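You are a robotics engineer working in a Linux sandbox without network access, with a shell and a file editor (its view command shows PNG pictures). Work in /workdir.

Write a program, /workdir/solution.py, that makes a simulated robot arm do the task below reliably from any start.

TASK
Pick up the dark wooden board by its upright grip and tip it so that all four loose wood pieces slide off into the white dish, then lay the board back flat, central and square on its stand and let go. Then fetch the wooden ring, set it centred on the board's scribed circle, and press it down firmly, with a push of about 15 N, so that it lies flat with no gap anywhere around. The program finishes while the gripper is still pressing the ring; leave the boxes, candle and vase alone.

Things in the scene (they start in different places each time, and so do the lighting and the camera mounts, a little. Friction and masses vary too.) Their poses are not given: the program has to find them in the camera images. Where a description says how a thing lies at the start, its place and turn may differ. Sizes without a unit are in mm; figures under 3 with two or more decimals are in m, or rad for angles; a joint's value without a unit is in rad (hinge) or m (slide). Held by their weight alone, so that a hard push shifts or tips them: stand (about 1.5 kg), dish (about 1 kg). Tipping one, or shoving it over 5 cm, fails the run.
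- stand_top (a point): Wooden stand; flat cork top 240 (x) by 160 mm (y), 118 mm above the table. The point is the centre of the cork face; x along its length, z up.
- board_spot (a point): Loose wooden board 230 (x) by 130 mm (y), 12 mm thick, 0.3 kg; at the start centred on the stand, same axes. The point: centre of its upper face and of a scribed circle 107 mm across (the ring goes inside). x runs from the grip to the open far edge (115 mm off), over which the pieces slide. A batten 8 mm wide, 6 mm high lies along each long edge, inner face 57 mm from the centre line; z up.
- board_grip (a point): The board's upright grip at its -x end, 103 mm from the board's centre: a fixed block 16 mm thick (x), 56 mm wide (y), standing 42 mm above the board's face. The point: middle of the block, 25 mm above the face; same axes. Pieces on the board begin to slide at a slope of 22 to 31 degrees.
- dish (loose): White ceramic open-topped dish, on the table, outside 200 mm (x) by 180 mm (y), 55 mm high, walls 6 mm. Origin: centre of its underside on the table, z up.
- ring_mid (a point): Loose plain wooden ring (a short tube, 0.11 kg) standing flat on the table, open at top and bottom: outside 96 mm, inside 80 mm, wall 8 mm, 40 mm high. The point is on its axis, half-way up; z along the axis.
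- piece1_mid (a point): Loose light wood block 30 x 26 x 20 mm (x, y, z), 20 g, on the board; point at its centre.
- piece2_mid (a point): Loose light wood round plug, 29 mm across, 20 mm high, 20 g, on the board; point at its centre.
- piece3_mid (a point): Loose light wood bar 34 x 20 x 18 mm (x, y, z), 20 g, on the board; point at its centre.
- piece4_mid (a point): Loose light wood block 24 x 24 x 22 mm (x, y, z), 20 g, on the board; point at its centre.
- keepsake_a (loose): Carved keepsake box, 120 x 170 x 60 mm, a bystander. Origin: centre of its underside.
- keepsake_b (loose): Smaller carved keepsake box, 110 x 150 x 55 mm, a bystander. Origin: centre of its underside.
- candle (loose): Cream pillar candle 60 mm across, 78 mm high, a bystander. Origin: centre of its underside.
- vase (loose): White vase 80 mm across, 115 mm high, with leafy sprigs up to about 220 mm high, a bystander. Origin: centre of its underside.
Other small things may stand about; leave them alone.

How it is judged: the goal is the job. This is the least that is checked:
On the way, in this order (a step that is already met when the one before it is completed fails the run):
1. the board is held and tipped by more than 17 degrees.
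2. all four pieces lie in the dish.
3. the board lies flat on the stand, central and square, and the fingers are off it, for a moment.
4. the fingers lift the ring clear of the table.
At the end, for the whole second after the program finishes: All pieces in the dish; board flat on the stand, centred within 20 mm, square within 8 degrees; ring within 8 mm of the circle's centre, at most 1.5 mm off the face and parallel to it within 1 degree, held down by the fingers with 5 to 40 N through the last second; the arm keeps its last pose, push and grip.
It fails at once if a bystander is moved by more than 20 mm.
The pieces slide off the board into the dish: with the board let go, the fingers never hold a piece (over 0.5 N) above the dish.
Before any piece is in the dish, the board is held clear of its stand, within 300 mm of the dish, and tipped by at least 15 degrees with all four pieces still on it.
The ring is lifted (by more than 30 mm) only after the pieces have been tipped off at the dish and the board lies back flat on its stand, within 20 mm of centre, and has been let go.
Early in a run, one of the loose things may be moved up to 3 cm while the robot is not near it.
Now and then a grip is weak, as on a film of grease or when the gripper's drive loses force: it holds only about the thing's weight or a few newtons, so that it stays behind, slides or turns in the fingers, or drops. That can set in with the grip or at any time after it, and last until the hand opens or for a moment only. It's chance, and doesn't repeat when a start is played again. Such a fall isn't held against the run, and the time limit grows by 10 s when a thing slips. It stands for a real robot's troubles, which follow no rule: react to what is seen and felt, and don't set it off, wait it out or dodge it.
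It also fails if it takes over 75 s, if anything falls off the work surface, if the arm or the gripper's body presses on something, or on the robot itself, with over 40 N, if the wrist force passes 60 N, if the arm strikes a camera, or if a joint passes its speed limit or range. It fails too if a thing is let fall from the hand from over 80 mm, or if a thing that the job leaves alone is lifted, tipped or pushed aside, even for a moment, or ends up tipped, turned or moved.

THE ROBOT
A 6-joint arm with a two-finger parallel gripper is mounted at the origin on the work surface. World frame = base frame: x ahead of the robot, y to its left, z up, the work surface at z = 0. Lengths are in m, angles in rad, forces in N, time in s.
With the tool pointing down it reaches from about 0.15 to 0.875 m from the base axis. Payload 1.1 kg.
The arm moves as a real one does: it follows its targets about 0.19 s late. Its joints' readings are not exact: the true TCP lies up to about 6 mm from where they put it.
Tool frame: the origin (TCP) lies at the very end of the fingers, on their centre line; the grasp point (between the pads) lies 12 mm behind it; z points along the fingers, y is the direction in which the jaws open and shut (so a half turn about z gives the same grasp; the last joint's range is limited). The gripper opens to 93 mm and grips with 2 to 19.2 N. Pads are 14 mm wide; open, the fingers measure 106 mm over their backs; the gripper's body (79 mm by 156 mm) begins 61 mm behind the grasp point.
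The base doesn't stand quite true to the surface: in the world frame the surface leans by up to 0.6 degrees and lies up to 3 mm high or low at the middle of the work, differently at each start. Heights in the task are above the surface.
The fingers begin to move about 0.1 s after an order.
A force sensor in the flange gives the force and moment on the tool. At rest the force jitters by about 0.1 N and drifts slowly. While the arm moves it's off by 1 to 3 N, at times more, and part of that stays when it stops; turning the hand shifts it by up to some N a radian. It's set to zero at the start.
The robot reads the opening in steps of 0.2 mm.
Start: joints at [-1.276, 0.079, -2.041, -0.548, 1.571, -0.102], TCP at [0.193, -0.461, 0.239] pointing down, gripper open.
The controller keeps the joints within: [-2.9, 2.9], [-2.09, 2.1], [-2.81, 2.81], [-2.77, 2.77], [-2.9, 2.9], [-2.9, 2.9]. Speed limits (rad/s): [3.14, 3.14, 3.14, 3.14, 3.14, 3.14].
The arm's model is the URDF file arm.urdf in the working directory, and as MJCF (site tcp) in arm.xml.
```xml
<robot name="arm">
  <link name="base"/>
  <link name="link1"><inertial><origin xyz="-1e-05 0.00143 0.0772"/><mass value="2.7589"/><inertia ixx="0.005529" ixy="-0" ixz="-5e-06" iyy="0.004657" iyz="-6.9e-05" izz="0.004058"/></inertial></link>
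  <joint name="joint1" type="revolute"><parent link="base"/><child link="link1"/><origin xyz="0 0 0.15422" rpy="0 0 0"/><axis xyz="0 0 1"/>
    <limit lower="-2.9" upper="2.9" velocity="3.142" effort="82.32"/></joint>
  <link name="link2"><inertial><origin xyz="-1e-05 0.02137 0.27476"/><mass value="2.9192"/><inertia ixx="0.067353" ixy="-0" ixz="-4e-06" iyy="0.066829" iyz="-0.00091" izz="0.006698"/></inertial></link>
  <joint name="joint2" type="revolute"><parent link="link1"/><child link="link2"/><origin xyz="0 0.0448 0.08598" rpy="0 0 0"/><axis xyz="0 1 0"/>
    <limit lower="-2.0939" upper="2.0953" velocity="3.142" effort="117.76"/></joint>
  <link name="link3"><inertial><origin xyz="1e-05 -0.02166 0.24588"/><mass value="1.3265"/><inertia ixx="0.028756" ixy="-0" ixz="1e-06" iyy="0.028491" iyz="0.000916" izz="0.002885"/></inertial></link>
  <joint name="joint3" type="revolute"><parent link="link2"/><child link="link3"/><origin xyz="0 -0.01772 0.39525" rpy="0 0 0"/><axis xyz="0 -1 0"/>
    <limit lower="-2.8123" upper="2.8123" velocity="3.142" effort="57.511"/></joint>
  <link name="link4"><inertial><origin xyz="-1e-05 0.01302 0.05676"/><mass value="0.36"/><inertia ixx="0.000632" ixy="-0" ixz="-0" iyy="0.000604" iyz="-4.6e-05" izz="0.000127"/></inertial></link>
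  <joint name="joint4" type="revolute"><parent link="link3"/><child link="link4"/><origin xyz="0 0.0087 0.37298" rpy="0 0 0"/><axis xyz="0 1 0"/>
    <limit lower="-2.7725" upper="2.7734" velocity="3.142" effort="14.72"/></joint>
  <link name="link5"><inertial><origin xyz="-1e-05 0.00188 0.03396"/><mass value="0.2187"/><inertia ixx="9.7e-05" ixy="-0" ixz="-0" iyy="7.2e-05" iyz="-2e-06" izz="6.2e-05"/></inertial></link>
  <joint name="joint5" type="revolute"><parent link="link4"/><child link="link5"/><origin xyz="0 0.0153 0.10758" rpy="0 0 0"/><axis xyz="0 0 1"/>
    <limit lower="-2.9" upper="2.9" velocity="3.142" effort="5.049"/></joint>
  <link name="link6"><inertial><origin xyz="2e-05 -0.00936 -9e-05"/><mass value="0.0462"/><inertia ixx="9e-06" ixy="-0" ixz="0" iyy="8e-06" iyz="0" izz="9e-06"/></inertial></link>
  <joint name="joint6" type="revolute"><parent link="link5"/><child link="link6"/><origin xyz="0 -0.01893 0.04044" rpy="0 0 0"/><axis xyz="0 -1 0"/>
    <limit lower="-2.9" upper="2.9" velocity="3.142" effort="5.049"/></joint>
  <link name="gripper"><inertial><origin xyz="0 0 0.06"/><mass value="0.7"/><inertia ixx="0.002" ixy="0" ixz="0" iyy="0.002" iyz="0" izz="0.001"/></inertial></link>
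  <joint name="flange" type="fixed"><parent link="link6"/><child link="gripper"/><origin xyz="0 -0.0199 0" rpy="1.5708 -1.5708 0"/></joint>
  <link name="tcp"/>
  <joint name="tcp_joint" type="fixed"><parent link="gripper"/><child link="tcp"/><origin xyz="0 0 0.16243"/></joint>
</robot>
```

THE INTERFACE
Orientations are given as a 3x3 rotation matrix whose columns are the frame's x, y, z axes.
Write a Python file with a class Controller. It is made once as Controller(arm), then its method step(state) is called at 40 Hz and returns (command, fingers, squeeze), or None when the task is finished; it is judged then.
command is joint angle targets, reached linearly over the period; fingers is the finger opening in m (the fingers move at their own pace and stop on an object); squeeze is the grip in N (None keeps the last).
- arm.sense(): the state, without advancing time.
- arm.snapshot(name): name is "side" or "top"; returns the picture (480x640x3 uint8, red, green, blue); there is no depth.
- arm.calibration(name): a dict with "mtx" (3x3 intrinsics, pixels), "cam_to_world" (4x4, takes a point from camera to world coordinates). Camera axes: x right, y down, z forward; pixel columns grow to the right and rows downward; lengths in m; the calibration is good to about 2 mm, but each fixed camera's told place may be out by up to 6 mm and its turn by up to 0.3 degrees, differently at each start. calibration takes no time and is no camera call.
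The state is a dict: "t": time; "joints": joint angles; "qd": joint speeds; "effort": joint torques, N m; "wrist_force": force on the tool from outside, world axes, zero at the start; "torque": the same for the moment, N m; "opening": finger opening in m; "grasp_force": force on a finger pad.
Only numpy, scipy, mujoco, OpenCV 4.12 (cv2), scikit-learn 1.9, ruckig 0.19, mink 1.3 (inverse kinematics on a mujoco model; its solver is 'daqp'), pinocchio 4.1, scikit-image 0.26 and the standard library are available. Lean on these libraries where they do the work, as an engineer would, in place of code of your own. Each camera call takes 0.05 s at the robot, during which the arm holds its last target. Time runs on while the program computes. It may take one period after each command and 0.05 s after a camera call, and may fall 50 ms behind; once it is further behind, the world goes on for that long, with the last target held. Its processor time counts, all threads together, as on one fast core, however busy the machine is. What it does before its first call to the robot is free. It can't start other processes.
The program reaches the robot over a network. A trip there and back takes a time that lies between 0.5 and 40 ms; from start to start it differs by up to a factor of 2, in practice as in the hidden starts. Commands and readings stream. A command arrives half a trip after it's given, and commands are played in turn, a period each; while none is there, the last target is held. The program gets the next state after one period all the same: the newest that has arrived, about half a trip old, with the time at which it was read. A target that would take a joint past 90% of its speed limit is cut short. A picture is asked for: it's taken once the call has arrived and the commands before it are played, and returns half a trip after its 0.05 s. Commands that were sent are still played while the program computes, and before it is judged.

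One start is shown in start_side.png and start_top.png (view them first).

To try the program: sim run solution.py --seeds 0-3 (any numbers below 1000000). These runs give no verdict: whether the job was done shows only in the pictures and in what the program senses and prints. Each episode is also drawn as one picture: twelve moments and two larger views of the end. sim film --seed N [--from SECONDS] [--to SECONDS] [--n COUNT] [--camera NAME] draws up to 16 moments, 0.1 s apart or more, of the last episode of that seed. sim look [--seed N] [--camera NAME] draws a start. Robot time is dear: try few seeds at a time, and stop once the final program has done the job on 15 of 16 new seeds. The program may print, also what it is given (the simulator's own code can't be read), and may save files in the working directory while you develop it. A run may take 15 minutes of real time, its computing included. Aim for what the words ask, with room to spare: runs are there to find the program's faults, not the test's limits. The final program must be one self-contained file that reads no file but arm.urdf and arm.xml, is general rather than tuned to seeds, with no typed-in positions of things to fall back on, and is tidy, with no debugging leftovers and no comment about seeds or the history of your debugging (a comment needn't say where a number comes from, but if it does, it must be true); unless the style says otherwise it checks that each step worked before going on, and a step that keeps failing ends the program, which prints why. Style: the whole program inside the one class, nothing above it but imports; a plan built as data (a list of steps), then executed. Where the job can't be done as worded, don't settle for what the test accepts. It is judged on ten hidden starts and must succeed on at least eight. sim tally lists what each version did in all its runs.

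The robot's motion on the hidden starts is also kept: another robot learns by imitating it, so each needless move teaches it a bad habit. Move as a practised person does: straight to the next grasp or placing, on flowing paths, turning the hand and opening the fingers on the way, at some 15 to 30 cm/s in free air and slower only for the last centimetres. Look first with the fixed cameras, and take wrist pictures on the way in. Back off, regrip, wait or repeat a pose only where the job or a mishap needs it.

View /workdir/start_side.png

View /workdir/start_top.png

```bash
cd /workdir; ls -la; cat arm.xml; sim --help; nproc
```

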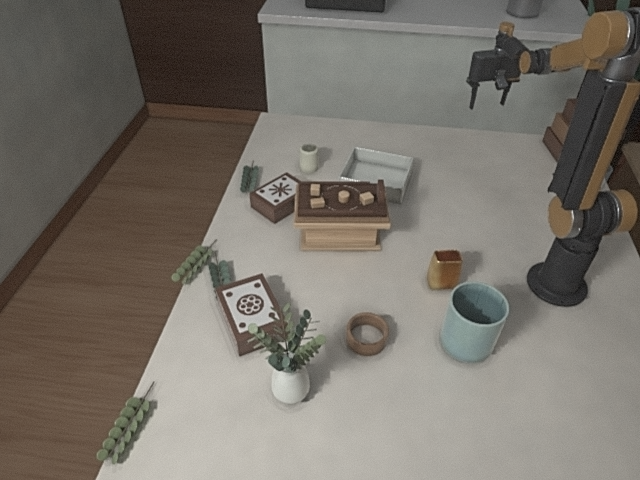

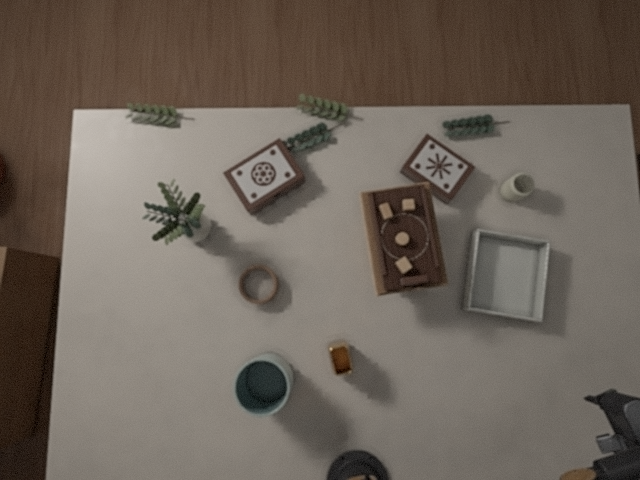

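```text
total 848
drwxr-xr-x  3 agent agent   4096 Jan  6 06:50 .
drwxr-xr-x 23 root  root    4096 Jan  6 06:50 ..
-rw-r--r--  1 agent agent   3030 Jan  1  1970 arm.urdf
-rw-r--r--  1 agent agent   2072 Jan  1  1970 arm.xml
drwxr-xr-x  2 agent agent   4096 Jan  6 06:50 pics
-rw-r--r--  1 agent agent 435980 Jan  1  1970 start_side.png
-rw-r--r--  1 agent agent 409506 Jan  1  1970 start_top.png
<mujoco model="arm">
  <compiler angle="radian" eulerseq="XYZ"/>
  <worldbody>
    <body name="link1" pos="0 0 0.15422" euler="0 0 0">
      <joint name="joint1" axis="0 0 1" range="-2.9 2.9" armature="1.62"/>
      <inertial pos="-1e-05 0.00143 0.0772" mass="2.7589" fullinertia="0.005529 0.004657 0.004058 -0 -5e-06 -6.9e-05"/>
      <body name="link2" pos="0 0.0448 0.08598" euler="0 0 0">
        <joint name="joint2" axis="0 1 0" range="-2.0939 2.0953" armature="2.55"/>
        <inertial pos="-1e-05 0.02137 0.27476" mass="2.9192" fullinertia="0.067353 0.066829 0.006698 -0 -4e-06 -0.00091"/>
        <body name="link3" pos="0 -0.01772 0.39525" euler="0 0 0">
          <joint name="joint3" axis="0 -1 0" range="-2.8123 2.8123" armature="0.555"/>
          <inertial pos="1e-05 -0.02166 0.24588" mass="1.3265" fullinertia="0.028756 0.028491 0.002885 -0 1e-06 0.000916"/>
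          <body name="link4" pos="0 0.0087 0.37298" euler="0 0 0">
            <joint name="joint4" axis="0 1 0" range="-2.7725 2.7734" armature="0.103"/>
            <inertial pos="-1e-05 0.01302 0.05676" mass="0.36" fullinertia="0.000632 0.000604 0.000127 -0 -0 -4.6e-05"/>
            <body name="link5" pos="0 0.0153 0.10758" euler="0 0 0">
              <joint name="joint5" axis="0 0 1" range="-2.9 2.9" armature="0.015"/>
              <inertial pos="-1e-05 0.00188 0.03396" mass="0.2187" fullinertia="9.7e-05 7.2e-05 6.2e-05 -0 -0 -2e-06"/>
              <body name="link6" pos="0 -0.01893 0.04044" euler="0 0 0">
                <joint name="joint6" axis="0 -1 0" range="-2.9 2.9" armature="0.00905"/>
                <inertial pos="2e-05 -0.00936 -9e-05" mass="0.0462" fullinertia="9e-06 8e-06 9e-06 -0 0 0"/>
                <body name="gripper" pos="0 -0.0199 0" euler="1.5708 -1.5708 0">
                  <inertial pos="0 0 0.060" mass="0.7" diaginertia="0.002 0.002 0.001"/>
                  <site name="tcp" pos="0 0 0.16243"/>
                </body>
              </body>
            </body>
          </body>
        </body>
      </body>
    </body>
  </worldbody>
</mujoco>usage: sim [-h] {run,look,film,tally} ...

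positional arguments:
  {run,look,film,tally}

options:
  -h, --help            show this help message and exit
4
```

```bash
cd /workdir; for c in run look film tally; do sim $c --help; done; ls pics; sim tally; time sim look --seed 1
```

```text
usage: sim run [-h] [--seeds SEEDS] [--film] program

positional arguments:
  program

options:
  -h, --help     show this help message and exit
  --seeds SEEDS
  --film
usage: sim look [-h] [--seed SEED] [--camera CAMERA]

options:
  -h, --help       show this help message and exit
  --seed SEED
  --camera CAMERA
usage: sim film [-h] [--seed SEED] [--from START] [--to STOP] [--n N]
                [--camera CAMERA]

options:
  -h, --help       show this help message and exit
  --seed SEED
  --from START
  --to STOP
  --n N
  --camera CAMERA
usage: sim tally [-h] [program]

positional arguments:
  program

options:
  -h, --help  show this help message and exit
no runs yet
picture: /workdir/pics/look_1.png

real	0m7.383s
user	0m0.066s
sys	0m0.005s
```

View /workdir/pics/look_1.png

```bash
cd /workdir; python -c "
import cv2;print(cv2.imread('pics/look_1.png').shape)"; sim look --seed 2 --camera top; ls pics;python -c "
import cv2,glob
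for f in glob.glob('pics/*'):print(f,cv2.imread(f).shape)"
```

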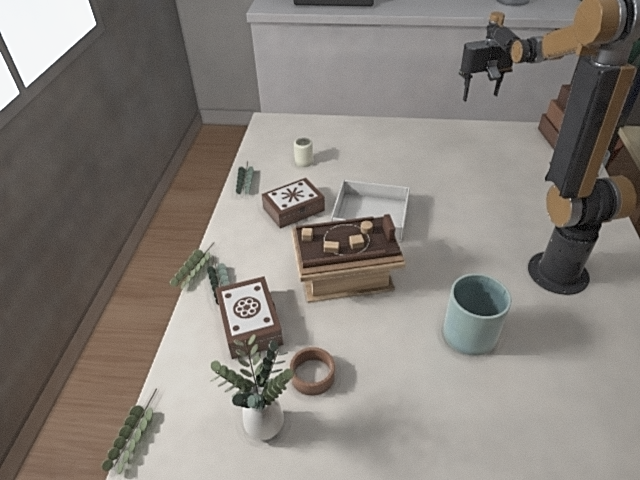

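```text
(480, 640, 3)
picture: /workdir/pics/look_2.png
look_1.png
look_2.png
pics/look_1.png (480, 640, 3)
pics/look_2.png (480, 640, 3)
```

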